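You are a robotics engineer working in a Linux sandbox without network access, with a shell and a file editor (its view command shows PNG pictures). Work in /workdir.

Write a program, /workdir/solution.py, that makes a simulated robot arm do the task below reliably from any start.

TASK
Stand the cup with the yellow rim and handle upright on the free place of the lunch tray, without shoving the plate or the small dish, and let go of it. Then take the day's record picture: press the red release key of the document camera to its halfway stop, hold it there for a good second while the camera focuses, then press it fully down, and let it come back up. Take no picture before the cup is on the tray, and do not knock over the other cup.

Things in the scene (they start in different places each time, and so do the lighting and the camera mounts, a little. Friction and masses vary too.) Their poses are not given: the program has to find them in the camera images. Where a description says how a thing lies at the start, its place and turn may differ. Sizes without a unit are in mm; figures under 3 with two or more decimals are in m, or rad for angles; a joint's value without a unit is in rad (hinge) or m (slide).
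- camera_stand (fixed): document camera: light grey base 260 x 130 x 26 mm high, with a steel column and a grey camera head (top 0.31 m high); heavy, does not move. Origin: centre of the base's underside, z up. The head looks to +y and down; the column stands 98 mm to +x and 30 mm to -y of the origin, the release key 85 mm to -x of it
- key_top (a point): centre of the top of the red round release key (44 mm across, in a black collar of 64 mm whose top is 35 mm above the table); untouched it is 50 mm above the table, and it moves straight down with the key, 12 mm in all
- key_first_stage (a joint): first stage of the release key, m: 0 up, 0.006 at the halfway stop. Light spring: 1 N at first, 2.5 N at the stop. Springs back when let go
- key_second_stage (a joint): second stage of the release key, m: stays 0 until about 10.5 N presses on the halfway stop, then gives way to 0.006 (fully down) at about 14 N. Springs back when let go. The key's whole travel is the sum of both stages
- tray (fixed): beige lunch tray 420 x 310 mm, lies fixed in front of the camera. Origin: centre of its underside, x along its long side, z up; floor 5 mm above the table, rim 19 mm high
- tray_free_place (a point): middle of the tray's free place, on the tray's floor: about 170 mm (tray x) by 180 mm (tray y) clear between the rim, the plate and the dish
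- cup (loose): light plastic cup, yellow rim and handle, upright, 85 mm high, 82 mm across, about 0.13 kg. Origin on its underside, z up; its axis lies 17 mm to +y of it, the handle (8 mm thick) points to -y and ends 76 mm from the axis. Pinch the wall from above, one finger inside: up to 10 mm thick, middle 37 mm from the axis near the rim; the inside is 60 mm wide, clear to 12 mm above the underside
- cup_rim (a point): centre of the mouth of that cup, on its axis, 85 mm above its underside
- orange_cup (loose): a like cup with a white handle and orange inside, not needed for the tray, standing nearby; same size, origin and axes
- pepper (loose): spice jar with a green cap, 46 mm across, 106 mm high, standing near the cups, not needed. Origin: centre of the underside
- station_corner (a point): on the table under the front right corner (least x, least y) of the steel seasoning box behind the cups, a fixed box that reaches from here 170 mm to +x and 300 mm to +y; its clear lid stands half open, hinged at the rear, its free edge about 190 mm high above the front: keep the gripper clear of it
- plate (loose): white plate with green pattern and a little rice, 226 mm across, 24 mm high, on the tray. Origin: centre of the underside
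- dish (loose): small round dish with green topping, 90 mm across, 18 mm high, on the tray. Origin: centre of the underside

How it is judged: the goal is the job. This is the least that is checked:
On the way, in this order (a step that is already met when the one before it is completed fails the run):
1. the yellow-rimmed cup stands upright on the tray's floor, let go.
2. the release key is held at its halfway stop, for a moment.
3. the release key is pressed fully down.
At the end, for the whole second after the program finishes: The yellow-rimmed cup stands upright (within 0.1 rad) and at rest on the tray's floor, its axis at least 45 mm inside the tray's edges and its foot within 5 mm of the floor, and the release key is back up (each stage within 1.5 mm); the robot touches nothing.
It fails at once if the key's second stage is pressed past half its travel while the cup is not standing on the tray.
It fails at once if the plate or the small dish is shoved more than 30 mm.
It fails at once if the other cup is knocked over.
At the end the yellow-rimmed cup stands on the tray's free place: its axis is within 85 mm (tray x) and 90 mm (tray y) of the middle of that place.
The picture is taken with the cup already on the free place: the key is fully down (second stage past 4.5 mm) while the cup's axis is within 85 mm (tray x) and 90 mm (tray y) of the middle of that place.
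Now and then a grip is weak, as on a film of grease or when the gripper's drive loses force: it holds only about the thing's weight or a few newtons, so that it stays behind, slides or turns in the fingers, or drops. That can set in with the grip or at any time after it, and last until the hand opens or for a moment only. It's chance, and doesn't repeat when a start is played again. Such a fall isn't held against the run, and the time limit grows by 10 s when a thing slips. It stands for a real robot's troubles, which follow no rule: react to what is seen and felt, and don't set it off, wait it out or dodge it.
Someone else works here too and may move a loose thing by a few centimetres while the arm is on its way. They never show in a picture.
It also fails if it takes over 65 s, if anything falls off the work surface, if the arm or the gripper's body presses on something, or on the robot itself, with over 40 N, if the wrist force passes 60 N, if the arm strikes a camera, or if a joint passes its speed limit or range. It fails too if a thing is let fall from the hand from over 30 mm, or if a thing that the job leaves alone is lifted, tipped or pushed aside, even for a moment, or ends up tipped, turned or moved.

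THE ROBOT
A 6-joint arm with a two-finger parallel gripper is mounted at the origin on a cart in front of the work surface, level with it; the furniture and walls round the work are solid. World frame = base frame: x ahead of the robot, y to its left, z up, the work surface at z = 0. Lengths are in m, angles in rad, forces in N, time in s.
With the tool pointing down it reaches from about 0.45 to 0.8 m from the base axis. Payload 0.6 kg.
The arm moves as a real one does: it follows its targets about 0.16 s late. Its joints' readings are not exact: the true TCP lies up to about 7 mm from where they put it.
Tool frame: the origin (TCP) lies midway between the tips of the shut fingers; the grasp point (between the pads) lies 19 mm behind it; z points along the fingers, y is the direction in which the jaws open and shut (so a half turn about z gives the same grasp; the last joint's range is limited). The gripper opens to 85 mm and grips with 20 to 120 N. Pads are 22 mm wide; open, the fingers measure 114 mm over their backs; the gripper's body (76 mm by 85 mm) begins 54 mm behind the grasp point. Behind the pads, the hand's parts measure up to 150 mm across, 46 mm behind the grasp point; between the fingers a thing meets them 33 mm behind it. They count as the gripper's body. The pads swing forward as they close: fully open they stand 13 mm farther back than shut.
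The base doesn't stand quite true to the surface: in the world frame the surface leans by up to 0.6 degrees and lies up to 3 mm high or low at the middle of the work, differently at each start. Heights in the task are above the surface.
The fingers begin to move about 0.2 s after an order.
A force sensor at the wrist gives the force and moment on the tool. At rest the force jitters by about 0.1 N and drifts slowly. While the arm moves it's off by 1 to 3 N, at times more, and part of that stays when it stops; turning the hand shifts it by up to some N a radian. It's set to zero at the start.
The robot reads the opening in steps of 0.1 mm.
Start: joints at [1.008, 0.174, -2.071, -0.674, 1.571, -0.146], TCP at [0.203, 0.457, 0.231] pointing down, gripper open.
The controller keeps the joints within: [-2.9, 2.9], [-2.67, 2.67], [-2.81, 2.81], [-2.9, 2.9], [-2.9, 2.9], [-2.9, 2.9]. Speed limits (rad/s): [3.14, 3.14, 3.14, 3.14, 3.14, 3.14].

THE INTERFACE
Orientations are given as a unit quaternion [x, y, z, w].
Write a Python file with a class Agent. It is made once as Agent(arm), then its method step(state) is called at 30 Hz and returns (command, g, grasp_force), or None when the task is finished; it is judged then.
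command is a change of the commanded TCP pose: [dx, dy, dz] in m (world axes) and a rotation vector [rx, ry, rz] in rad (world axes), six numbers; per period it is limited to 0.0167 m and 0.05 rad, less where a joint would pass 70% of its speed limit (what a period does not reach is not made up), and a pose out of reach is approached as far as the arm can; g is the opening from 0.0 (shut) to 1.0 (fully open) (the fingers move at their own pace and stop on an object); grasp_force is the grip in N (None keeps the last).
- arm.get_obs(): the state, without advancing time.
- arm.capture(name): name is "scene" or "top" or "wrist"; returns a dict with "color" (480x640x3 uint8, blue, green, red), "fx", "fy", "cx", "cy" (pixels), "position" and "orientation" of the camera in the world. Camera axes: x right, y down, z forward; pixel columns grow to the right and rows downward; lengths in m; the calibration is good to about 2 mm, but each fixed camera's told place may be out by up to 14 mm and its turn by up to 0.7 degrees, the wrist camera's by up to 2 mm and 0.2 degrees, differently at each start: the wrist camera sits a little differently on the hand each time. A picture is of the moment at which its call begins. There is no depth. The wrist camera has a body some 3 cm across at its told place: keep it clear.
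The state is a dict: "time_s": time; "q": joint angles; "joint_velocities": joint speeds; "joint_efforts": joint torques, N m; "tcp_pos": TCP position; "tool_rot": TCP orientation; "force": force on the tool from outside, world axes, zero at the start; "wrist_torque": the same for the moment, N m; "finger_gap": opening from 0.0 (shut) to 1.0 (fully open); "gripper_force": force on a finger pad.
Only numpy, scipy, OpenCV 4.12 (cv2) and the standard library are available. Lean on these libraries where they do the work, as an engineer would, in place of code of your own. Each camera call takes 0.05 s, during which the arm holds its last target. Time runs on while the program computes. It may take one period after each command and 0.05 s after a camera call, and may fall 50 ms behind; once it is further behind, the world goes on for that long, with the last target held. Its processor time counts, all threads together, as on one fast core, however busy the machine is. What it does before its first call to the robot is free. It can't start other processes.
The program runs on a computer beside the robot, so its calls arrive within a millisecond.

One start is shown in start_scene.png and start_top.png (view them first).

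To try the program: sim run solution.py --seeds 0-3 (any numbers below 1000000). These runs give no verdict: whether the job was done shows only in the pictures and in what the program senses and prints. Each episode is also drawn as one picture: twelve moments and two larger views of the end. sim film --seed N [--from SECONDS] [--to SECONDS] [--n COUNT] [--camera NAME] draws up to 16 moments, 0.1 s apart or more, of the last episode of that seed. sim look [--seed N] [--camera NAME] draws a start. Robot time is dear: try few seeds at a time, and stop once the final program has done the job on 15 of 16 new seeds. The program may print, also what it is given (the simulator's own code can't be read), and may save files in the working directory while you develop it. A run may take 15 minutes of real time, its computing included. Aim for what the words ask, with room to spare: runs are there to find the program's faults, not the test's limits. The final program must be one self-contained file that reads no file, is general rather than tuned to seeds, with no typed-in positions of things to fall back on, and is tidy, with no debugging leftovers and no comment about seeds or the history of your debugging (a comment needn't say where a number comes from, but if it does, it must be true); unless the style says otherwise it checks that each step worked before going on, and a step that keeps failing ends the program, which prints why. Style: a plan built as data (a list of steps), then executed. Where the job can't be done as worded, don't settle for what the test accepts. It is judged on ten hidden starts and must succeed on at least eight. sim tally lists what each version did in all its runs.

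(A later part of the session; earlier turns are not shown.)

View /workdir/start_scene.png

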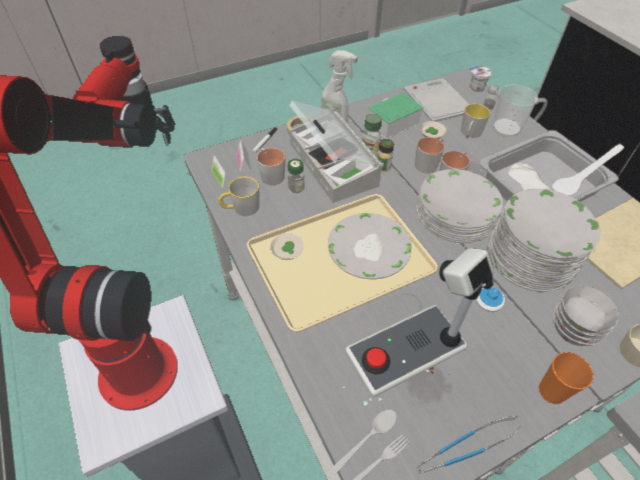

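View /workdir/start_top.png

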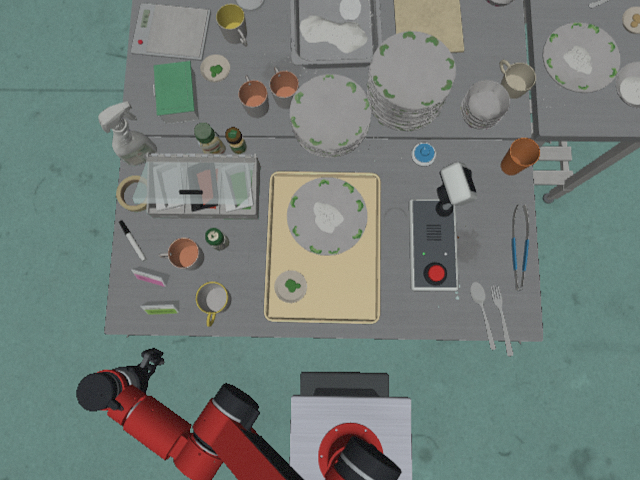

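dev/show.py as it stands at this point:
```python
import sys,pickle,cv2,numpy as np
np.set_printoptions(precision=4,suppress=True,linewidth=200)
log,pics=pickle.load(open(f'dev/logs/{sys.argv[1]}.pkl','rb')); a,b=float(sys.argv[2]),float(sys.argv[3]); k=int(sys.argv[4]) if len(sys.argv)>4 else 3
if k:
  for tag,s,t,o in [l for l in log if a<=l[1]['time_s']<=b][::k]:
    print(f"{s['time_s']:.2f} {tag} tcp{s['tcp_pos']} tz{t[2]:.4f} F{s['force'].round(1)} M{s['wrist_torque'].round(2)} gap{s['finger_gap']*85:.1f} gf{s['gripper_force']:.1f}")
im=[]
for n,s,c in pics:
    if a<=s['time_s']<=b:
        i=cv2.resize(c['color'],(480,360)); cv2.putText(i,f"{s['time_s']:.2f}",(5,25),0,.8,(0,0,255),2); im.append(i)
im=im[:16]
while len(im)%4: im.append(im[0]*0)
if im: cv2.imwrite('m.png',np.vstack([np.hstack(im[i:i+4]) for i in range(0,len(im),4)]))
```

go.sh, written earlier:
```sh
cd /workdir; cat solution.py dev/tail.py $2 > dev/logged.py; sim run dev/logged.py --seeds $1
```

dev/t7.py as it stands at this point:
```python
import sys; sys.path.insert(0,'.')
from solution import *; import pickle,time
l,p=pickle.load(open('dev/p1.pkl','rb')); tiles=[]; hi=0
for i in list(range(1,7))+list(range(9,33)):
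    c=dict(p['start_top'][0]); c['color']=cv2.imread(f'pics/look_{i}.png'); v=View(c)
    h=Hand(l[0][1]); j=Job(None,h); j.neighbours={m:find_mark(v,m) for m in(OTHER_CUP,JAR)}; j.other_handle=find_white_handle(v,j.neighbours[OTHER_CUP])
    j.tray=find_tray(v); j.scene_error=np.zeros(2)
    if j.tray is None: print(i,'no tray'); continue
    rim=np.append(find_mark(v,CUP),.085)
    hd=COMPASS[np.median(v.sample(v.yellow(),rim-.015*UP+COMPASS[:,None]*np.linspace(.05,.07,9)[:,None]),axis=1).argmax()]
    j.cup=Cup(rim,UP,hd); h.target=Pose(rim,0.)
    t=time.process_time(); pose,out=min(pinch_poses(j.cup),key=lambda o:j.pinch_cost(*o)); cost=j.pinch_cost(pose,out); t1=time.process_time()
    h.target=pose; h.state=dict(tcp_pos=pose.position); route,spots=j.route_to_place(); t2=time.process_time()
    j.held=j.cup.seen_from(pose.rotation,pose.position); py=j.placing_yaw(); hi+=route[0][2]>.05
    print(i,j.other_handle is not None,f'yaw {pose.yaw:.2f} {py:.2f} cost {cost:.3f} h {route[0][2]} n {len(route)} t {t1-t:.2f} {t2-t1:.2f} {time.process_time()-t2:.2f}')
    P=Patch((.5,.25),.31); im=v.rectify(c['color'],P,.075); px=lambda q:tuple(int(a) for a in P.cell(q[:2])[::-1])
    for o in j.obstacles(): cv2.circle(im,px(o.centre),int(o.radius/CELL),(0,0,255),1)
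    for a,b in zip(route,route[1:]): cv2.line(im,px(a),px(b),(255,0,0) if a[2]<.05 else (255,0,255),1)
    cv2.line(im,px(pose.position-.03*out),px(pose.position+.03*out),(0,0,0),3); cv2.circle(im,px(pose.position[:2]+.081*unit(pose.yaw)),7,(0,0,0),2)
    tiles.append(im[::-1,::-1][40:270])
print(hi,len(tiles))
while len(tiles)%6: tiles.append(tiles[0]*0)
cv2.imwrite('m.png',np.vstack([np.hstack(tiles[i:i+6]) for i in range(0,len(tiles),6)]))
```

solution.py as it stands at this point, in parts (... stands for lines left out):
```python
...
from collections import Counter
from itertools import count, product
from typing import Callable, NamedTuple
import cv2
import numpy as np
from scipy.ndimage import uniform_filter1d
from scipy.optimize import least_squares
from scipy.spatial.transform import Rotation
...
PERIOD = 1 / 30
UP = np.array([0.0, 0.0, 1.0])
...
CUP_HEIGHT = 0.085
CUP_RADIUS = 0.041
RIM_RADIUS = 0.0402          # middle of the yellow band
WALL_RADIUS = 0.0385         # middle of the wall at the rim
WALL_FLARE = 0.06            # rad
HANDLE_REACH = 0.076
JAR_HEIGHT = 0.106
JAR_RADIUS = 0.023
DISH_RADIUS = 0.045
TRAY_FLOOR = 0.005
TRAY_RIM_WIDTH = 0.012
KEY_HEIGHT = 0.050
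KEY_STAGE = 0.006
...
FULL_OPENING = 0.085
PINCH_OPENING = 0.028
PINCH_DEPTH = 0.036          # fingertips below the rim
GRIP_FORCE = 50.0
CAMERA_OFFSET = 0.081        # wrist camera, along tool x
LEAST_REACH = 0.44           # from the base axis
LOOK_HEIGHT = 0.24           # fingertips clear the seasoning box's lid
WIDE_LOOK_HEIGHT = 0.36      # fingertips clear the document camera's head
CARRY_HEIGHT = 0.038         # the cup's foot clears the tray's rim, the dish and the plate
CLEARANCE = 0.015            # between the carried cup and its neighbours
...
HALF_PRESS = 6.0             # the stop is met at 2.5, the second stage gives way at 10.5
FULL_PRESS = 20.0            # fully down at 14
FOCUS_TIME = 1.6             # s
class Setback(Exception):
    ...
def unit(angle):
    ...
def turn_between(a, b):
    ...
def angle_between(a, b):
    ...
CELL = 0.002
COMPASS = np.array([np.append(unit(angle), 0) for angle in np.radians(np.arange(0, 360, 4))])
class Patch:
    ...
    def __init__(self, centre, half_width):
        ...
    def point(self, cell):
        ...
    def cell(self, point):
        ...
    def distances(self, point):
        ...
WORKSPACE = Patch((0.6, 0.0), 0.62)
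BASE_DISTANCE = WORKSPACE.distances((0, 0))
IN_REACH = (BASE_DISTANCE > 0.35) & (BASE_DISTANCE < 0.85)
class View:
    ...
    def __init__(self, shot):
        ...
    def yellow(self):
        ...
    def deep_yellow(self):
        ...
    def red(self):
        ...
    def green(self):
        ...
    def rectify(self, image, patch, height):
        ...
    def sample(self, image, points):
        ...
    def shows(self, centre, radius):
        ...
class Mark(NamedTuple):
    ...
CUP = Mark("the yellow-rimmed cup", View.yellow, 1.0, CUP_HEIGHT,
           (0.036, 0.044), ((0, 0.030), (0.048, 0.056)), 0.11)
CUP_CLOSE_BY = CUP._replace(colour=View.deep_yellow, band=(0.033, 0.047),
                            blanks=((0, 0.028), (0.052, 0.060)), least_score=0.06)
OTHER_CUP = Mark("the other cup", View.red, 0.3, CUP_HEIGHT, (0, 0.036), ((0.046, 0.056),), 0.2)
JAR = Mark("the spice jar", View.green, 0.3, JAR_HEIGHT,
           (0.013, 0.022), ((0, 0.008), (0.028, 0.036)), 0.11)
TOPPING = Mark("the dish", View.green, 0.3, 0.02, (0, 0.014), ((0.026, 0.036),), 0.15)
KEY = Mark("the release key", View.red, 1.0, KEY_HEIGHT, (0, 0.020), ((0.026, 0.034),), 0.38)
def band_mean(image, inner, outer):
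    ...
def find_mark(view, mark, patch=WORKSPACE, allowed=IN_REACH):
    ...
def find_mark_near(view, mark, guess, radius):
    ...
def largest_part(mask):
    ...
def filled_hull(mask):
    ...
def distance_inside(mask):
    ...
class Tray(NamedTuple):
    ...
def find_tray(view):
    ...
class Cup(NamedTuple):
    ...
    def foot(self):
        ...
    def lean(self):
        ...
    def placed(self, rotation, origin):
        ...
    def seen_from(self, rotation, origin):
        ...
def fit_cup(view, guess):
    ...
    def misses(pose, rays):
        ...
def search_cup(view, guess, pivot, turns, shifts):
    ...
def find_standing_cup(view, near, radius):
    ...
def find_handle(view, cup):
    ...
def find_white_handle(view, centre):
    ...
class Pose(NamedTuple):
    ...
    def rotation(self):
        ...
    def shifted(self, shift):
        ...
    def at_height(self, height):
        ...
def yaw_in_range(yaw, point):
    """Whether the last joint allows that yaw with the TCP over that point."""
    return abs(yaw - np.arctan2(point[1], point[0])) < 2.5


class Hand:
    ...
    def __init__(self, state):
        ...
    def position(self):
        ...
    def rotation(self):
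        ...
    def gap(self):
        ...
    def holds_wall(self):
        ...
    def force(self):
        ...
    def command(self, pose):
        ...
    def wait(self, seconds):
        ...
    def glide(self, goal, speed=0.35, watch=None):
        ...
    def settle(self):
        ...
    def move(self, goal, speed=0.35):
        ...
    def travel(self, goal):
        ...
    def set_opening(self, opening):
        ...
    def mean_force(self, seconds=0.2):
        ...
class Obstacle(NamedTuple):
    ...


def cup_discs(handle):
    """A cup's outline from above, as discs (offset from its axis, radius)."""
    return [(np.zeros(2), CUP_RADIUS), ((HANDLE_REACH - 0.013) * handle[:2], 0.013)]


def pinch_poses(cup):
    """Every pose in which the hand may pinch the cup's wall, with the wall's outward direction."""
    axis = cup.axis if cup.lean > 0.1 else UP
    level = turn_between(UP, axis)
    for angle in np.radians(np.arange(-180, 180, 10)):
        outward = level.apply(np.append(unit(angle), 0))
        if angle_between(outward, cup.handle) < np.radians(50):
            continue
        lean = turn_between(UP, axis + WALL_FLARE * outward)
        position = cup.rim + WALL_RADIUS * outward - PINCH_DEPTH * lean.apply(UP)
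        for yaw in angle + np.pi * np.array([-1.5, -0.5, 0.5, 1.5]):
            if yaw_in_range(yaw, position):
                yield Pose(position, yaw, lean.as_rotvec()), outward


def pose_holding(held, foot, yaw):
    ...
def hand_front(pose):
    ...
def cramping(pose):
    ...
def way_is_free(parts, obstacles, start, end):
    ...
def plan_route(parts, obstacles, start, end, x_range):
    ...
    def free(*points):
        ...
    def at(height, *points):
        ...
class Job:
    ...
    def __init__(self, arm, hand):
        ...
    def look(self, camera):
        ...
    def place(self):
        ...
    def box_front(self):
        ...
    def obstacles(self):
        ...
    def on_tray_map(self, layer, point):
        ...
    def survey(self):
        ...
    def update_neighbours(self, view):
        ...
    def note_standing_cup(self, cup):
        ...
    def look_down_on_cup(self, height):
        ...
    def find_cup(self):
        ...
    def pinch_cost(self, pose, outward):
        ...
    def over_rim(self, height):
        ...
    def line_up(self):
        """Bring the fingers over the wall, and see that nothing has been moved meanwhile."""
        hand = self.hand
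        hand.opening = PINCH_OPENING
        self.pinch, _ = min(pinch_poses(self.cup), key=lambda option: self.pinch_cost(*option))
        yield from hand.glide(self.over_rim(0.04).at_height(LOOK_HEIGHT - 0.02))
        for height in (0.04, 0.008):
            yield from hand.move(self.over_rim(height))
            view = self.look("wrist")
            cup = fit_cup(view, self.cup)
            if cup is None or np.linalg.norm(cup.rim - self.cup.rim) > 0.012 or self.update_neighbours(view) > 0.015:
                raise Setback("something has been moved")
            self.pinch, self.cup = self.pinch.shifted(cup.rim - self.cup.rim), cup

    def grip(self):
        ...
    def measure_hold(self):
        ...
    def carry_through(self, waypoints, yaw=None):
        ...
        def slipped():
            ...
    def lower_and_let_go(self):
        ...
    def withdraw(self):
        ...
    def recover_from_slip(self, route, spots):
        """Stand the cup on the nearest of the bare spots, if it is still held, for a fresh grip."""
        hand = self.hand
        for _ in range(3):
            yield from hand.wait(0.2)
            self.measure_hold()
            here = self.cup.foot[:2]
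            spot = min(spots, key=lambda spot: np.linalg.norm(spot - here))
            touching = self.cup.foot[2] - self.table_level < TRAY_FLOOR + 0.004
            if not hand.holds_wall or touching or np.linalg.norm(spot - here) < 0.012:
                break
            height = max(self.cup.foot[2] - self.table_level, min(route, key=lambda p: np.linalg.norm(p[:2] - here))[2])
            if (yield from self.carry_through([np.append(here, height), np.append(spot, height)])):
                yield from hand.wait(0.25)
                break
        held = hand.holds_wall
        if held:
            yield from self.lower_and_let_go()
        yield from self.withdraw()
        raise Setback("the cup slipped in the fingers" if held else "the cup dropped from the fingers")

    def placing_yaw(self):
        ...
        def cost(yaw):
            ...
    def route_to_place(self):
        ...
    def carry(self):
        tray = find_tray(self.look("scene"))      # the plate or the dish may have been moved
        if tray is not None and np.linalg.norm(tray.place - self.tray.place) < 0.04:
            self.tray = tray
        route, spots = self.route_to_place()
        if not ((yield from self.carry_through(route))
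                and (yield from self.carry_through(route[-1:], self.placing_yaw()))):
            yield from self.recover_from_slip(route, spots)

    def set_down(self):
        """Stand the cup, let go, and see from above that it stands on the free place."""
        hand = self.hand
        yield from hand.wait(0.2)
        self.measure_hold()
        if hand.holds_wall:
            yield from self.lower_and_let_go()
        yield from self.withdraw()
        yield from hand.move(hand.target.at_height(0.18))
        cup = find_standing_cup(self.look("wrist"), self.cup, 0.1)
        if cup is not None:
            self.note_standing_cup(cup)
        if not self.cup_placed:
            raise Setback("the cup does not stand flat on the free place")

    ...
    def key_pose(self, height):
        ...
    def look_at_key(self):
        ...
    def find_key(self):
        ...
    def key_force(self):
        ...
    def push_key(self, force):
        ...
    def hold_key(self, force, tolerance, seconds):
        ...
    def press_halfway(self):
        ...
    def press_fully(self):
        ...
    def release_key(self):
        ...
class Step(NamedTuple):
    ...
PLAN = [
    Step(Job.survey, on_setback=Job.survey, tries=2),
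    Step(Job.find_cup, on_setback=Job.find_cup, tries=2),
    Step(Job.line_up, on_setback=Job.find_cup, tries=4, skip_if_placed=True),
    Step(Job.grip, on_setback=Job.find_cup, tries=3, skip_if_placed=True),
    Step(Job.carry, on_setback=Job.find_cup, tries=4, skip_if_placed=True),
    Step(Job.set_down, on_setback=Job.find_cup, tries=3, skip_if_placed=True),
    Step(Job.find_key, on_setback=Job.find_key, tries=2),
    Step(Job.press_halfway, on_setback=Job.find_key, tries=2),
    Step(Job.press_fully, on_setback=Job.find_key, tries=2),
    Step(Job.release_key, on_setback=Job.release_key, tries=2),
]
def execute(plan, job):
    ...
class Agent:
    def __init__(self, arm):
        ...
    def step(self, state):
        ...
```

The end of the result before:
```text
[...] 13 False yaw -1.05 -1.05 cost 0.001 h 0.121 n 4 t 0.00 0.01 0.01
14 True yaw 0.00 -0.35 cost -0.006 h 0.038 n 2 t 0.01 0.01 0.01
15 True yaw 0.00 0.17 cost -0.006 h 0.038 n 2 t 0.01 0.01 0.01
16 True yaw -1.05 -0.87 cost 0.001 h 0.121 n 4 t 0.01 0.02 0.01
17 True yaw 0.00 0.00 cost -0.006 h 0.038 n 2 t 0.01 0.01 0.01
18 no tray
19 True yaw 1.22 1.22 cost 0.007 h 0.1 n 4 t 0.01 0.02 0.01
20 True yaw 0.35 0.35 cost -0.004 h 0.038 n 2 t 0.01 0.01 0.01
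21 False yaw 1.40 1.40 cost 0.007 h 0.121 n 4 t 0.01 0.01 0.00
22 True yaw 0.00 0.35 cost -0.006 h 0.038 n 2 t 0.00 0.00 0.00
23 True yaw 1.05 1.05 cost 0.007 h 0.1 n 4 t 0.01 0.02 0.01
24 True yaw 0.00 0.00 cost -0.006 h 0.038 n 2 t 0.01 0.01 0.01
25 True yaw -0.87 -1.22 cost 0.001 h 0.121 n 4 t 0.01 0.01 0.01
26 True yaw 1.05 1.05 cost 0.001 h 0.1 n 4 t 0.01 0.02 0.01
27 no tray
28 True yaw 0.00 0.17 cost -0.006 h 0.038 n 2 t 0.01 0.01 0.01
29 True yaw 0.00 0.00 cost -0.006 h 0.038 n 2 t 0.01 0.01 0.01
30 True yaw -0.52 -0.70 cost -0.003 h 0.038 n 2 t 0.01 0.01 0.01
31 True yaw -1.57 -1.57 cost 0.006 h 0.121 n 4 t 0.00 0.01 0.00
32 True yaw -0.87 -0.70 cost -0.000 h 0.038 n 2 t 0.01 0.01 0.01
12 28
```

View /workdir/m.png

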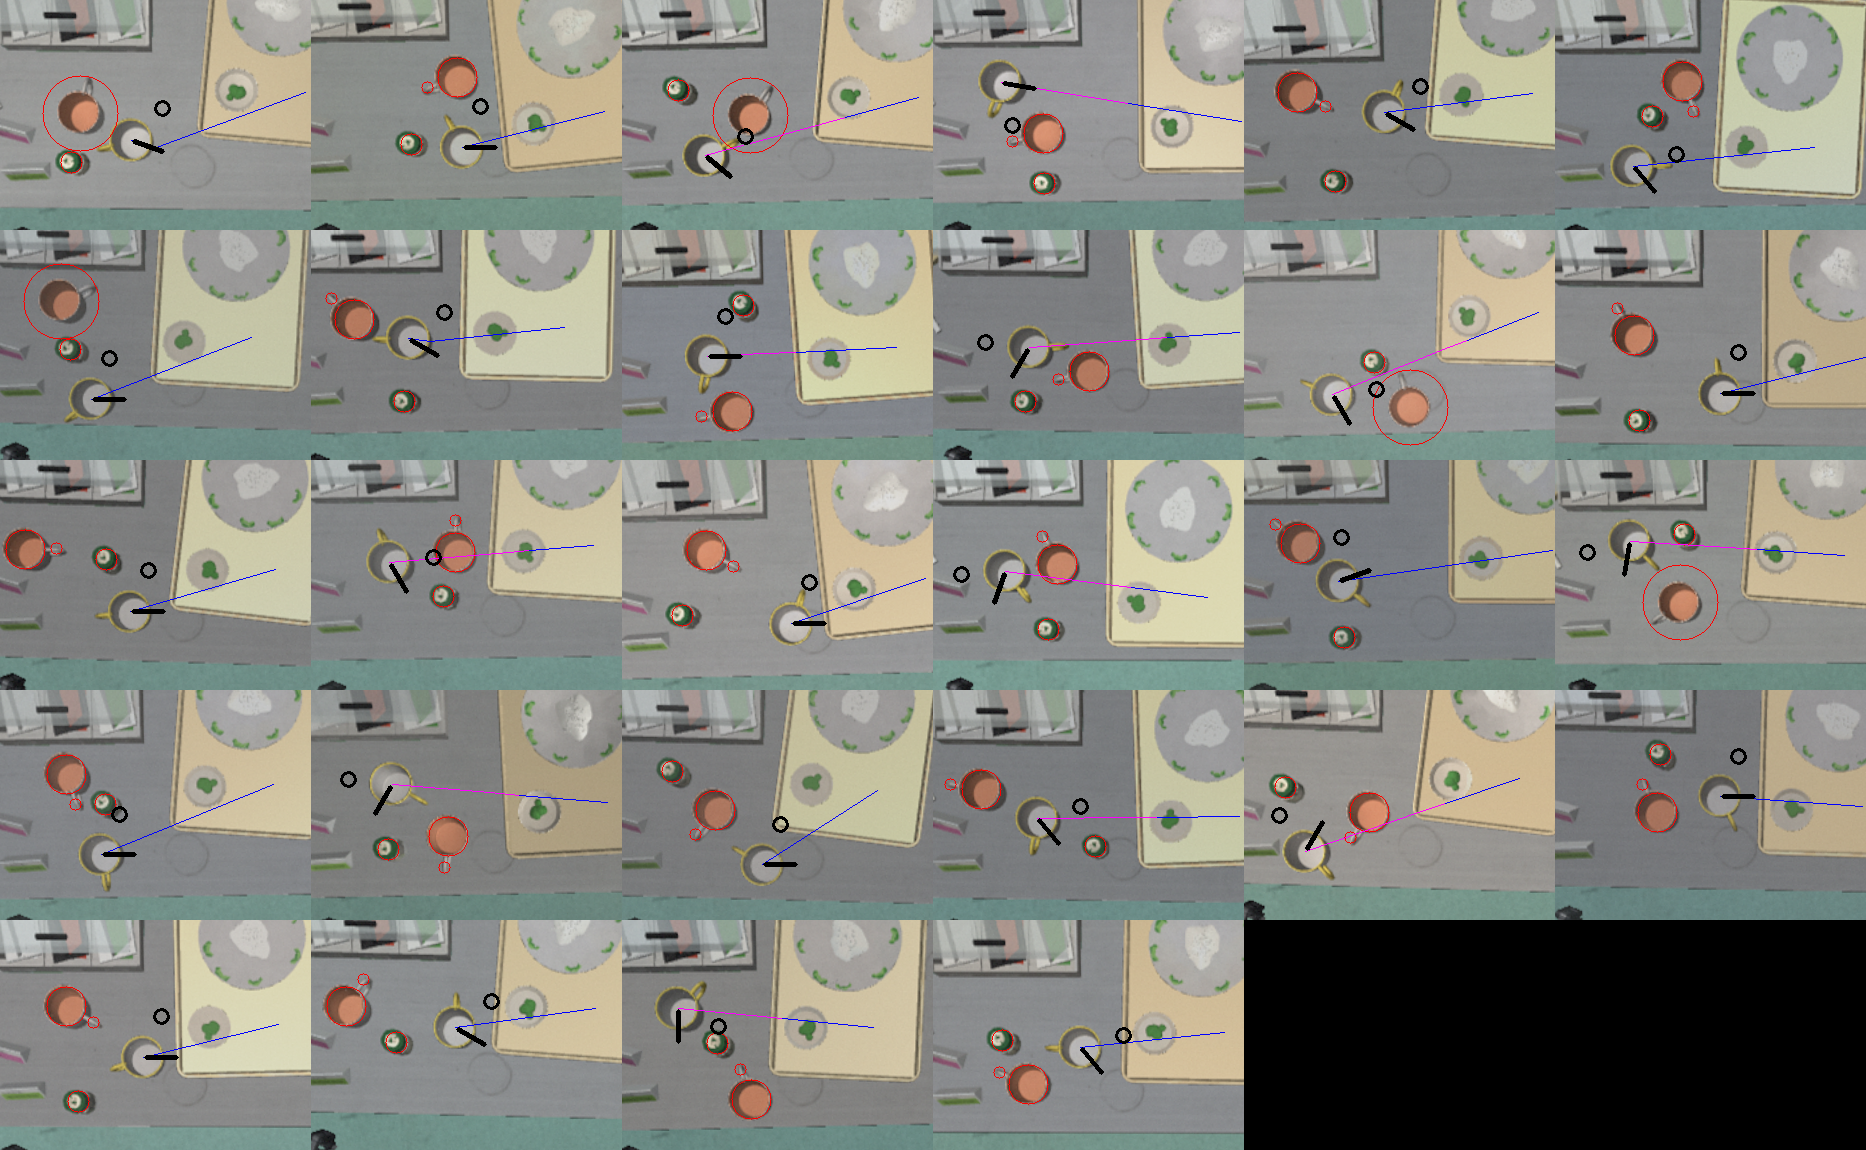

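```bash
cd /workdir; bash dev/go.sh 1-4
```

```text
seed 1: ran (32.87 s, 0.11 s of it while the program computed)
  peaks (forces smoothed over 0.04 s; joint_speed as a share of its limit): {'wrist_N': 26.1, 'joint_speed': 0.48}
  printed:
      ok survey 0.0-4.5 rim[0.408 0.238 0.085] lean0.000 gap85.0 yaw0.00 z0.2401
      ok find_cup 4.5-6.7 rim[0.4021 0.2376 0.0805] lean0.029 gap85.0 yaw0.00 z0.2400
      ok line_up 6.7-9.0 rim[0.4027 0.2376 0.0816] lean0.033 gap28.0 yaw0.00 z0.0899
      ok grip 9.0-10.8 rim[0.4027 0.2382 0.0817] lean0.052 gap4.6 yaw0.00 z0.0459
      route [[0.403, 0.238, 0.038], [0.474, -0.037, 0.038]]
      ok carry 10.8-14.5 rim[ 0.4734 -0.0367  0.1182] lean0.006 gap4.6 yaw0.35 z0.0827
      ok set_down 14.5-18.8 rim[ 0.4784 -0.0365  0.0859] lean0.032 gap28.0 yaw0.35 z0.1785
      key area 383.0
      ok find_key 18.8-20.6 rim[ 0.4784 -0.0365  0.0859] lean0.032 gap0.0 yaw1.57 z0.1597
      ok press_halfway 20.6-27.7 rim[ 0.4784 -0.0365  0.0859] lean0.032 gap0.0 yaw1.57 z0.0399
      ok press_fully 27.7-29.8 rim[ 0.4784 -0.0365  0.0859] lean0.032 gap0.0 yaw1.57 z0.0335
      key area 380.6
      ok release_key 29.8-31.5 rim[ 0.4784 -0.0365  0.0859] lean0.032 gap0.0 yaw1.57 z0.1583
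    Done: the cup stands on the tray and the picture is taken.
    log /workdir/dev/logs/15690480.pkl err [-0.006  0.01 ]
seed 2: ran (39.85 s, 0.07 s of it while the program computed)
  peaks (forces smoothed over 0.04 s; joint_speed as a share of its limit): {'wrist_N': 25.56, 'joint_speed': 0.31}; upsets: ['cup was moved 19 mm at 7.8 s']
  printed:
      ok survey 0.0-3.9 rim[0.4   0.396 0.085] lean0.000 gap85.0 yaw0.00 z0.2412
      ok find_cup 3.9-6.9 rim[0.3946 0.3875 0.0796] lean0.014 gap85.0 yaw0.00 z0.2412
    8.7 s, line_up: something has been moved
      ok find_cup 8.7-10.6 rim[0.4124 0.3935 0.0795] lean0.014 gap28.0 yaw-0.35 z0.2405
      ok line_up 10.6-13.2 rim[0.4132 0.3941 0.0804] lean0.020 gap28.0 yaw-0.52 z0.0872
      ok grip 13.2-15.1 rim[0.4106 0.394  0.0804] lean0.035 gap4.7 yaw-0.52 z0.0436
      route [[0.411, 0.394, 0.1], [0.457, 0.198, 0.1], [0.471, 0.14, 0.038], [0.512, -0.035, 0.038]]
      ok carry 15.1-20.3 rim[ 0.5065 -0.0169  0.1168] lean0.006 gap4.7 yaw-0.52 z0.0803
      ok set_down 20.3-24.9 rim[ 0.5151 -0.0375  0.0825] lean0.036 gap28.0 yaw-0.52 z0.1810
      key area 357.2
      ok find_key 24.9-26.6 rim[ 0.5151 -0.0375  0.0825] lean0.036 gap0.0 yaw-1.57 z0.1613
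      ok press_halfway 26.6-34.3 rim[ 0.5151 -0.0375  0.0825] lean0.036 gap0.0 yaw-1.57 z0.0366
      ok press_fully 34.3-36.4 rim[ 0.5151 -0.0375  0.0825] lean0.036 gap0.0 yaw-1.57 z0.0302
      key area 358.4
      ok release_key 36.4-38.5 rim[ 0.5151 -0.0375  0.0825] lean0.036 gap0.0 yaw-1.57 z0.1612
    Done: the cup stands on the tray and the picture is taken.
    log /workdir/dev/logs/15700282.pkl err [ 0.008 -0.004]
seed 3: ran (54.91 s, 0.14 s of it while the program computed)
  peaks (forces smoothed over 0.04 s; joint_speed as a share of its limit): {'wrist_N': 24.92, 'joint_speed': 0.41}; upsets: ['cup was moved 25 mm at 6.9 s']
  printed:
      ok survey 0.0-4.8 rim[0.544 0.426 0.085] lean0.000 gap85.0 yaw0.00 z0.2401
      ok find_cup 4.8-8.0 rim[0.5302 0.4421 0.0768] lean0.029 gap85.0 yaw0.00 z0.2397
      ok line_up 8.0-13.4 rim[0.5305 0.4427 0.078 ] lean0.018 gap28.0 yaw3.14 z0.0863
      ok grip 13.4-15.2 rim[0.5315 0.4425 0.0778] lean0.038 gap4.2 yaw3.14 z0.0423
      route [[0.532, 0.443, 0.1], [0.498, 0.193, 0.1], [0.49, 0.13, 0.038], [0.464, -0.057, 0.038]]
      ok carry 15.2-22.4 rim[0.4444 0.0527 0.1188] lean0.066 gap4.2 yaw2.27 z0.0810
    27.5 s, set_down: the cup does not stand flat on the free place
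      ok find_cup 27.5-28.9 rim[0.4538 0.0745 0.0961] lean0.249 gap28.0 yaw2.27 z0.2411
      ok line_up 28.9-31.4 rim[0.4541 0.0743 0.0969] lean0.262 gap28.0 yaw2.44 z0.1133
      ok grip 31.4-33.3 rim[0.4537 0.0749 0.0977] lean0.247 gap4.7 yaw2.44 z0.0696
      route [[0.454, 0.075, 0.038], [0.464, -0.057, 0.038]]
      ok carry 33.3-35.5 rim[ 0.4651 -0.0568  0.1157] lean0.002 gap4.7 yaw2.09 z0.0773
      ok set_down 35.5-40.1 rim[ 0.4651 -0.0569  0.0821] lean0.017 gap28.0 yaw2.09 z0.1809
      key area 365.6
      ok find_key 40.1-41.5 rim[ 0.4651 -0.0569  0.0821] lean0.017 gap0.0 yaw1.57 z0.1608
      ok press_halfway 41.5-49.3 rim[ 0.4651 -0.0569  0.0821] lean0.017 gap-0.0 yaw1.57 z0.0361
      ok press_fully 49.3-51.4 rim[ 0.4651 -0.0569  0.0821] lean0.017 gap-0.0 yaw1.57 z0.0297
      key area 365.1
      ok release_key 51.4-53.6 rim[ 0.4651 -0.0569  0.0821] lean0.017 gap0.0 yaw1.57 z0.1612
    Done: the cup stands on the tray and the picture is taken.
    log /workdir/dev/logs/15725464.pkl err [0.002 0.008]
seed 4: ran (31.85 s, 0.12 s of it while the program computed)
  peaks (forces smoothed over 0.04 s; joint_speed as a share of its limit): {'wrist_N': 26.14, 'joint_speed': 0.29}
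  printed:
      ok survey 0.0-4.6 rim[0.522 0.256 0.085] lean0.000 gap85.0 yaw0.00 z0.2401
      ok find_cup 4.6-6.8 rim[0.5129 0.2588 0.079 ] lean0.036 gap85.0 yaw0.00 z0.2400
      ok line_up 6.8-9.1 rim[0.5135 0.2586 0.0806] lean0.028 gap28.0 yaw-0.35 z0.0888
      ok grip 9.1-11.0 rim[0.514  0.2574 0.0813] lean0.046 gap4.9 yaw-0.35 z0.0448
      route [[0.514, 0.257, 0.038], [0.548, -0.028, 0.038]]
      ok carry 11.0-14.2 rim[ 0.5469 -0.0217  0.1186] lean0.001 gap4.9 yaw-0.35 z0.0824
      ok set_down 14.2-18.3 rim[ 0.5515 -0.0294  0.0854] lean0.030 gap28.0 yaw-0.35 z0.1784
      key area 378.9
      ok find_key 18.3-20.2 rim[ 0.5515 -0.0294  0.0854] lean0.030 gap0.0 yaw-1.57 z0.1598
      ok press_halfway 20.2-26.7 rim[ 0.5515 -0.0294  0.0854] lean0.030 gap0.0 yaw-1.57 z0.0432
      ok press_fully 26.7-28.8 rim[ 0.5515 -0.0294  0.0854] lean0.030 gap0.0 yaw-1.57 z0.0367
      key area 379.9
      ok release_key 28.8-30.4 rim[ 0.5515 -0.0294  0.0854] lean0.030 gap0.0 yaw-1.57 z0.1582
    Done: the cup stands on the tray and the picture is taken.
    log /workdir/dev/logs/15687258.pkl err [0.008 0.004]
seed 1 drawn, picture: /workdir/pics/film_12_1.png
seed 2 drawn, picture: /workdir/pics/film_12_2.png
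seed 3 drawn, picture: /workdir/pics/film_12_3.png
seed 4 drawn, picture: /workdir/pics/film_12_4.png
4 run
```

```bash
cd /workdir; python3 dev/show.py 15725464 17 29 5 | cut -c1-130; sim film --seed 3 --from 17 --to 27 --n 12
```

View /workdir/pics/film_12_3.png

```text
17.02 carry tcp[0.5228 0.4292 0.1428] tz0.1425 F[-0.1  0.7 -1.7] M[ 0.21 -0.03 -0.01] gap4.2 gf47.9
17.24 carry tcp[0.5188 0.3977 0.1433] tz0.1425 F[-0.8  0.6 -2.6] M[ 0.23 -0.01 -0.01] gap4.2 gf47.9
17.46 carry tcp[0.5143 0.3629 0.1437] tz0.1425 F[-0.6  0.7 -2.4] M[ 0.23 -0.02  0.  ] gap4.2 gf47.9
17.68 carry tcp[0.5097 0.3273 0.1441] tz0.1425 F[-0.4  0.7 -1.5] M[ 0.22 -0.01 -0.01] gap4.2 gf47.9
17.89 carry tcp[0.5054 0.2936 0.1444] tz0.1425 F[-0.7  0.8 -1.8] M[ 0.19 -0.02  0.  ] gap4.2 gf47.9
18.11 carry tcp[0.5016 0.2646 0.1442] tz0.1425 F[-0.6 -0.4 -2.2] M[ 0.15 -0.03  0.  ] gap4.2 gf47.9
18.32 carry tcp[0.4982 0.2427 0.143 ] tz0.1425 F[ 0.2  0.4 -1.2] M[ 0.13 -0.04  0.01] gap4.2 gf47.9
18.54 carry tcp[0.4965 0.231  0.1426] tz0.1383 F[-0.1 -0.1 -1.9] M[ 0.09 -0.03  0.  ] gap4.2 gf47.9
18.76 carry tcp[0.4966 0.225  0.1397] tz0.1187 F[-0.1  1.1 -1. ] M[ 0.2  -0.05 -0.  ] gap4.2 gf47.9
18.98 carry tcp[0.4941 0.2062 0.1208] tz0.0951 F[ 0.   0.9 -0.4] M[ 0.2  -0.06  0.  ] gap4.2 gf47.9
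19.19 carry tcp[0.4907 0.1843 0.0976] tz0.0810 F[-0.1 -0.3 -1.2] M[ 0.12 -0.09  0.01] gap4.2 gf47.9
19.41 carry tcp[0.4867 0.1754 0.0829] tz0.0805 F[-0.  -0.5 -2.1] M[ 0.11 -0.05  0.01] gap4.2 gf47.9
19.62 carry tcp[0.485  0.1715 0.081 ] tz0.0805 F[ 0.3  0.2 -1.9] M[ 0.15 -0.09  0.  ] gap4.2 gf47.9
19.84 carry tcp[0.4799 0.1614 0.0805] tz0.0805 F[ 0.7 -0.  -1.5] M[ 0.16 -0.06  0.01] gap4.2 gf47.9
20.06 carry tcp[0.4731 0.1467 0.0806] tz0.0805 F[-0.2  0.8 -2.3] M[ 0.19 -0.07  0.  ] gap4.2 gf47.9
20.27 carry tcp[0.4654 0.13   0.0807] tz0.0805 F[-0.1  0.5 -2.1] M[ 0.19 -0.06  0.01] gap4.2 gf47.9
20.49 carry tcp[0.4578 0.1135 0.0807] tz0.0805 F[-0.  -0.3 -1.2] M[ 0.18 -0.07 -0.  ] gap4.2 gf47.9
20.71 carry tcp[0.4514 0.0994 0.0807] tz0.0805 F[-0.4 -0.7 -2. ] M[ 0.18 -0.06  0.01] gap4.2 gf47.9
20.93 carry tcp[0.447  0.0895 0.0806] tz0.0805 F[ 0.8 -0.3 -1.7] M[ 0.17 -0.07 -0.  ] gap4.2 gf47.9
21.14 carry tcp[0.4452 0.0855 0.0805] tz0.0805 F[-0.4  0.  -1.9] M[ 0.19 -0.04  0.  ] gap4.2 gf47.9
21.36 carry tcp[0.4466 0.0842 0.0803] tz0.0805 F[-0.4  0.3 -2. ] M[ 0.21 -0.05  0.  ] gap4.2 gf47.9
21.57 carry tcp[0.4512 0.0824 0.0803] tz0.0805 F[-1.   0.5 -1.8] M[ 0.19 -0.06  0.01] gap4.2 gf47.9
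21.79 carry tcp[0.4573 0.0799 0.0802] tz0.0805 F[-0.2  0.3 -1.8] M[ 0.17 -0.1  -0.  ] gap4.2 gf47.9
22.01 carry tcp[0.4638 0.0772 0.0803] tz0.0805 F[-0.3  0.4 -2. ] M[ 0.13 -0.14 -0.  ] gap4.2 gf47.9
22.23 carry tcp[0.4695 0.075  0.081 ] tz0.0805 F[-0.2 -0.1 -2.1] M[ 0.11 -0.17 -0.  ] gap4.2 gf47.9
22.44 set_down tcp[0.4725 0.0737 0.0809] tz0.0805 F[-0.1 -0.1 -2. ] M[ 0.08 -0.17  0.  ] gap4.2 gf47.9
22.66 set_down tcp[0.473  0.0737 0.0806] tz0.0772 F[-0.2 -0.2 -2. ] M[ 0.09 -0.17  0.  ] gap4.2 gf47.9
22.82 set_down tcp[0.4736 0.0738 0.0777] tz0.0703 F[-0.4 -0.2 -1.8] M[ 0.09 -0.16 -0.  ] gap4.2 gf47.9
22.99 set_down tcp[0.4735 0.0737 0.071 ] tz0.0648 F[ 0.1 -0.4 -2.2] M[ 0.07 -0.17 -0.  ] gap4.2 gf47.9
23.16 set_down tcp[0.4734 0.0737 0.0655] tz0.0605 F[ 0.1 -0.  -2.2] M[ 0.07 -0.18  0.02] gap4.2 gf47.9
23.32 set_down tcp[0.474  0.0736 0.0617] tz0.0578 F[-0.8 -0.4  3.1] M[-0.11  0.32 -0.05] gap4.3 gf49.1
23.49 set_down tcp[0.476  0.0736 0.061 ] tz0.0578 F[-3.4  0.5 13.8] M[-0.39  1.35 -0.16] gap4.3 gf52.6
23.66 set_down tcp[0.4758 0.0736 0.0612] tz0.0610 F[-1.8  0.2  9.7] M[-0.32  0.8  -0.08] gap4.3 gf51.1
23.82 set_down tcp[0.4737 0.0738 0.0606] tz0.0610 F[-0.1  0.4 -0.2] M[ 0.06 -0.06 -0.01] gap12.6 gf0.0
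23.99 set_down tcp[0.4733 0.0738 0.0606] tz0.0610 F[-0.  -0.1 -0.1] M[ 0.04 -0.12  0.  ] gap28.0 gf0.1
24.16 set_down tcp[0.4731 0.0737 0.0608] tz0.0688 F[ 0.2 -0.2 -0.8] M[ 0.03 -0.14  0.01] gap28.0 gf0.1
24.32 set_down tcp[0.4721 0.0737 0.0675] tz0.0906 F[-0.1  0.  -1.6] M[ 0.05 -0.09 -0.01] gap28.0 gf0.1
24.49 set_down tcp[0.4747 0.0738 0.0878] tz0.1087 F[-0.2  0.1 -0.1] M[ 0.05 -0.12  0.01] gap28.0 gf0.1
24.66 set_down tcp[0.4769 0.0739 0.1063] tz0.1172 F[-0.2 -0.   0.5] M[ 0.03 -0.09  0.  ] gap28.0 gf0.0
24.82 set_down tcp[0.4749 0.0738 0.1156] tz0.1454 F[-0.1  0.3 -2.1] M[ 0.04 -0.09 -0.  ] gap28.0 gf0.0
24.99 set_down tcp[0.4756 0.0738 0.1411] tz0.1736 F[-0.2  0.7 -0.5] M[ 0.03 -0.11 -0.  ] gap28.0 gf0.0
25.16 set_down tcp[0.4768 0.0739 0.1691] tz0.1800 F[-0.  -0.1 -0.1] M[ 0.02 -0.09 -0.  ] gap28.0 gf0.0
25.32 set_down tcp[0.4763 0.0739 0.1783] tz0.1800 F[-0.  -0.3 -0. ] M[ 0.03 -0.09  0.  ] gap28.0 gf0.0
25.49 set_down tcp[0.4761 0.074  0.1788] tz0.1800 F[ 0.1 -0.3 -0.7] M[ 0.04 -0.1   0.  ] gap28.0 gf0.0
25.66 set_down tcp[0.4772 0.0709 0.1796] tz0.1800 F[ 0.2  0.3 -0.2] M[ 0.05 -0.1  -0.01] gap28.0 gf0.0
25.82 set_down tcp[0.4792 0.0615 0.1802] tz0.1800 F[ 0.2 -0.2 -0.4] M[ 0.02 -0.09  0.  ] gap28.0 gf0.0
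25.99 set_down tcp[0.4809 0.0514 0.1803] tz0.1800 F[-0.5  0.2 -1.3] M[ 0.03 -0.07  0.01] gap28.0 gf0.0
26.16 set_down tcp[0.4827 0.0415 0.1806] tz0.1800 F[ 0.3 -0.  -0.3] M[ 0.03 -0.1   0.  ] gap28.0 gf0.0
26.32 set_down tcp[0.4845 0.0316 0.1812] tz0.1800 F[ 0.1  0.1 -0.6] M[ 0.02 -0.07  0.  ] gap28.0 gf0.0
26.49 set_down tcp[0.4862 0.0217 0.1812] tz0.1800 F[-0.3 -0.  -0.7] M[ 0.01 -0.06 -0.01] gap28.0 gf0.0
26.66 set_down tcp[0.4879 0.0117 0.181 ] tz0.1800 F[-0.   0.3 -0.4] M[ 0.01 -0.07  0.  ] gap28.0 gf0.0
26.82 set_down tcp[0.4896 0.0018 0.181 ] tz0.1800 F[ 0.3  0.1 -0.2] M[ 0.01 -0.07  0.  ] gap28.0 gf0.0
26.99 set_down tcp[ 0.4912 -0.0081  0.181 ] tz0.1800 F[ 0.4 -0.1 -0.6] M[ 0.01 -0.06  0.  ] gap28.0 gf0.0
27.16 set_down tcp[ 0.4924 -0.018   0.1806] tz0.1800 F[-0.4 -0.6 -0.6] M[ 0.01 -0.05  0.02] gap28.0 gf0.0
27.32 set_down tcp[ 0.4945 -0.0278  0.1811] tz0.1800 F[-0.3 -0.5 -0.8] M[-0.04 -0.07  0.02] gap28.0 gf0.0
27.49 set_down tcp[ 0.4951 -0.0307  0.1812] tz0.1800 F[-0.3  0.1 -0.6] M[-0.   -0.05  0.  ] gap28.0 gf0.0
27.71 find_cup tcp[ 0.4952 -0.0309  0.1815] tz0.1950 F[ 0.3 -0.4 -1.2] M[-0.   -0.08  0.01] gap28.0 gf0.0
27.88 find_cup tcp[ 0.4948 -0.031   0.1941] tz0.2170 F[ 0.  -0.1 -1.3] M[-0.   -0.05  0.  ] gap28.0 gf0.0
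28.04 find_cup tcp[ 0.4964 -0.0312  0.2154] tz0.2213 F[-0.3  0.2  0.4] M[ 0.01 -0.05  0.  ] gap28.0 gf0.0
28.21 find_cup tcp[ 0.494  -0.0254  0.222 ] tz0.2277 F[ 0.3 -1.2 -0.8] M[-0.06 -0.07 -0.  ] gap28.0 gf0.0
28.38 find_cup tcp[ 0.4869 -0.0001  0.228 ] tz0.2353 F[ 0.  -0.6 -0.3] M[-0.03 -0.04 -0.  ] gap28.0 gf0.0
28.54 find_cup tcp[0.4786 0.0317 0.2358] tz0.2398 F[ 0.2  0.3 -0.8] M[ 0.03 -0.01  0.  ] gap28.0 gf0.0
28.71 find_cup tcp[0.4731 0.052  0.2406] tz0.2400 F[-0.7  0.8 -0.2] M[ 0.04  0.02 -0.  ] gap28.0 gf0.0
28.88 find_cup tcp[0.472  0.0554 0.2411] tz0.2400 F[ 0.1 -0.  -0.7] M[ 0.    0.01 -0.02] gap28.0 gf0.0
picture: /workdir/pics/part_1_3.png
```

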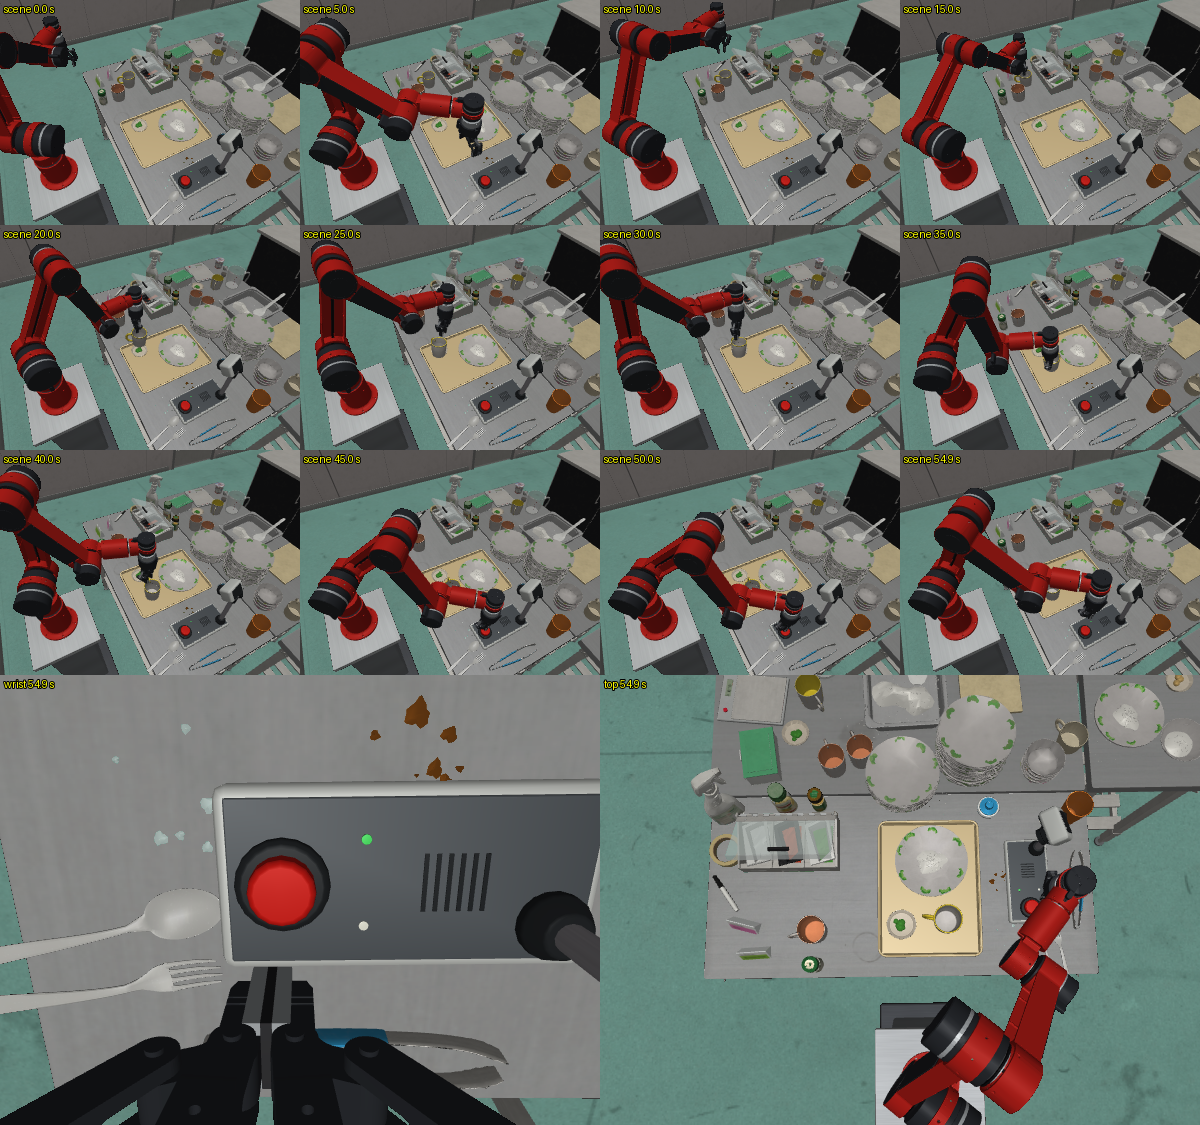

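```bash
cd /workdir; python3 - <<'E'
exec(open('dev/ed.py').read())
sub("    return abs(yaw - np.arctan2(point[1], point[0])) < 2.5","    return -2.8 < yaw - np.arctan2(point[1], point[0]) < 2.5")
sub('''def pinch_poses(cup):
    """Every pose in which the hand may pinch the cup's wall, with the wall's outward direction."""''','''def pinch_poses(cup, place):
    """Every pinch of the wall in which the cup can be taken to the place, with the wall's outward direction."""''')
sub("            if yaw_in_range(yaw, position):","            if yaw_in_range(yaw, position) and yaw_in_range(yaw, place):")
sub("pinch_poses(self.cup)","pinch_poses(self.cup, self.place)")
between("        if not ((yield from self.carry_through(route))","        if hand.holds_wall:\n            yield from self.lower_and_let_go()\n        yield from self.withdraw()\n        yield from hand.move",'''        if (yield from self.carry_through(route)) and (yield from self.carry_through(route[-1:], self.placing_yaw())):
            yield from self.hand.settle()
            self.measure_hold()
            if self.hand.holds_wall and np.linalg.norm(self.cup.foot[:2] - self.place) < 0.025:
                return
        yield from self.recover_from_slip(route, spots)

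    def set_down(self):
        """Stand the cup, let go, and see from above that it stands on the free place."""
        hand = self.hand
''')
sub('''        if hand.holds_wall:
            yield from self.lower_and_let_go()
        yield from self.withdraw()
        yield from hand.move''','''        yield from self.lower_and_let_go()
        yield from self.withdraw()
        yield from hand.move''')
E
sed -i 's/pinch_poses(j.cup)/pinch_poses(j.cup,j.place)/' dev/t7.py; sed -i 's/^VERB=True/VERB=False/' dev/tail.py; bash dev/go.sh 5-12 | grep -v "key area\|drawn"
```

```text
seed 5: ran (36.73 s, 0.18 s of it while the program computed)
  peaks (forces smoothed over 0.04 s; joint_speed as a share of its limit): {'wrist_N': 25.2, 'joint_speed': 0.55}
  printed:
      route [[0.383, 0.393, 0.038], [0.423, 0.037, 0.038]]
    Done: the cup stands on the tray and the picture is taken.
    log /workdir/dev/logs/15811974.pkl err [0.004 0.012]
seed 6: ran (33.29 s, 0.12 s of it while the program computed)
  peaks (forces smoothed over 0.04 s; joint_speed as a share of its limit): {'wrist_N': 25.18, 'joint_speed': 0.5}
  printed:
      route [[0.355, 0.356, 0.038], [0.489, 0.048, 0.038]]
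    Done: the cup stands on the tray and the picture is taken.
    log /workdir/dev/logs/15804575.pkl err [-0.008 -0.006]
seed 7: ran (33.76 s, 0.12 s of it while the program computed)
  peaks (forces smoothed over 0.04 s; joint_speed as a share of its limit): {'wrist_N': 25.53, 'joint_speed': 0.3}
  printed:
      route [[0.485, 0.327, 0.038], [0.484, 0.306, 0.038], [0.512, 0.03, 0.038]]
    Done: the cup stands on the tray and the picture is taken.
    log /workdir/dev/logs/15806382.pkl err [0.008 0.006]
seed 8: ran (37.77 s, 0.2 s of it while the program computed)
  peaks (forces smoothed over 0.04 s; joint_speed as a share of its limit): {'wrist_N': 25.36, 'joint_speed': 0.31}; upsets: ['cup was moved 16 mm at 8.3 s']
  printed:
    8.9 s, line_up: something has been moved
      route [[0.479, 0.387, 0.1], [0.482, 0.257, 0.1], [0.483, 0.192, 0.038], [0.487, -0.003, 0.038]]
    Done: the cup stands on the tray and the picture is taken.
    log /workdir/dev/logs/15813890.pkl err [-0.012  0.016]
seed 9: ran (40.37 s, 0.13 s of it while the program computed)
  peaks (forces smoothed over 0.04 s; joint_speed as a share of its limit): {'wrist_N': 25.61, 'joint_speed': 0.37}; upsets: ['cup was moved 22 mm at 8.7 s']
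  printed:
    9.5 s, line_up: something has been moved
      route [[0.451, 0.363, 0.1], [0.48, 0.179, 0.1], [0.488, 0.125, 0.038], [0.513, -0.038, 0.038]]
    Done: the cup stands on the tray and the picture is taken.
    log /workdir/dev/logs/15853246.pkl err [ 0.006 -0.002]
seed 10: ran (43.98 s, 0.17 s of it while the program computed)
  peaks (forces smoothed over 0.04 s; joint_speed as a share of its limit): {'wrist_N': 25.62, 'joint_speed': 0.39}
  printed:
      route [[0.384, 0.359, 0.121], [0.473, 0.139, 0.121], [0.492, 0.092, 0.038], [0.548, -0.048, 0.038]]
    13.9 s, carry: the cup dropped from the fingers
      route [[0.389, 0.36, 0.121], [0.475, 0.139, 0.121], [0.493, 0.092, 0.038], [0.548, -0.048, 0.038]]
    Done: the cup stands on the tray and the picture is taken.
    log /workdir/dev/logs/15867703.pkl err [-0.008  0.   ]
seed 11: ran (33.74 s, 0.14 s of it while the program computed)
  peaks (forces smoothed over 0.04 s; joint_speed as a share of its limit): {'wrist_N': 26.13, 'joint_speed': 0.35}
  printed:
      route [[0.396, 0.217, 0.038], [0.483, -0.067, 0.038]]
    Done: the cup stands on the tray and the picture is taken.
    log /workdir/dev/logs/15851278.pkl err [0.014 0.014]
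seed 12: ran (33.17 s, 0.22 s of it while the program computed)
  peaks (forces smoothed over 0.04 s; joint_speed as a share of its limit): {'wrist_N': 25.37, 'joint_speed': 0.51}
  printed:
      route [[0.4, 0.279, 0.038], [0.504, -0.01, 0.038]]
    Done: the cup stands on the tray and the picture is taken.
    log /workdir/dev/logs/15851156.pkl err [0.    0.012]
8 run
```

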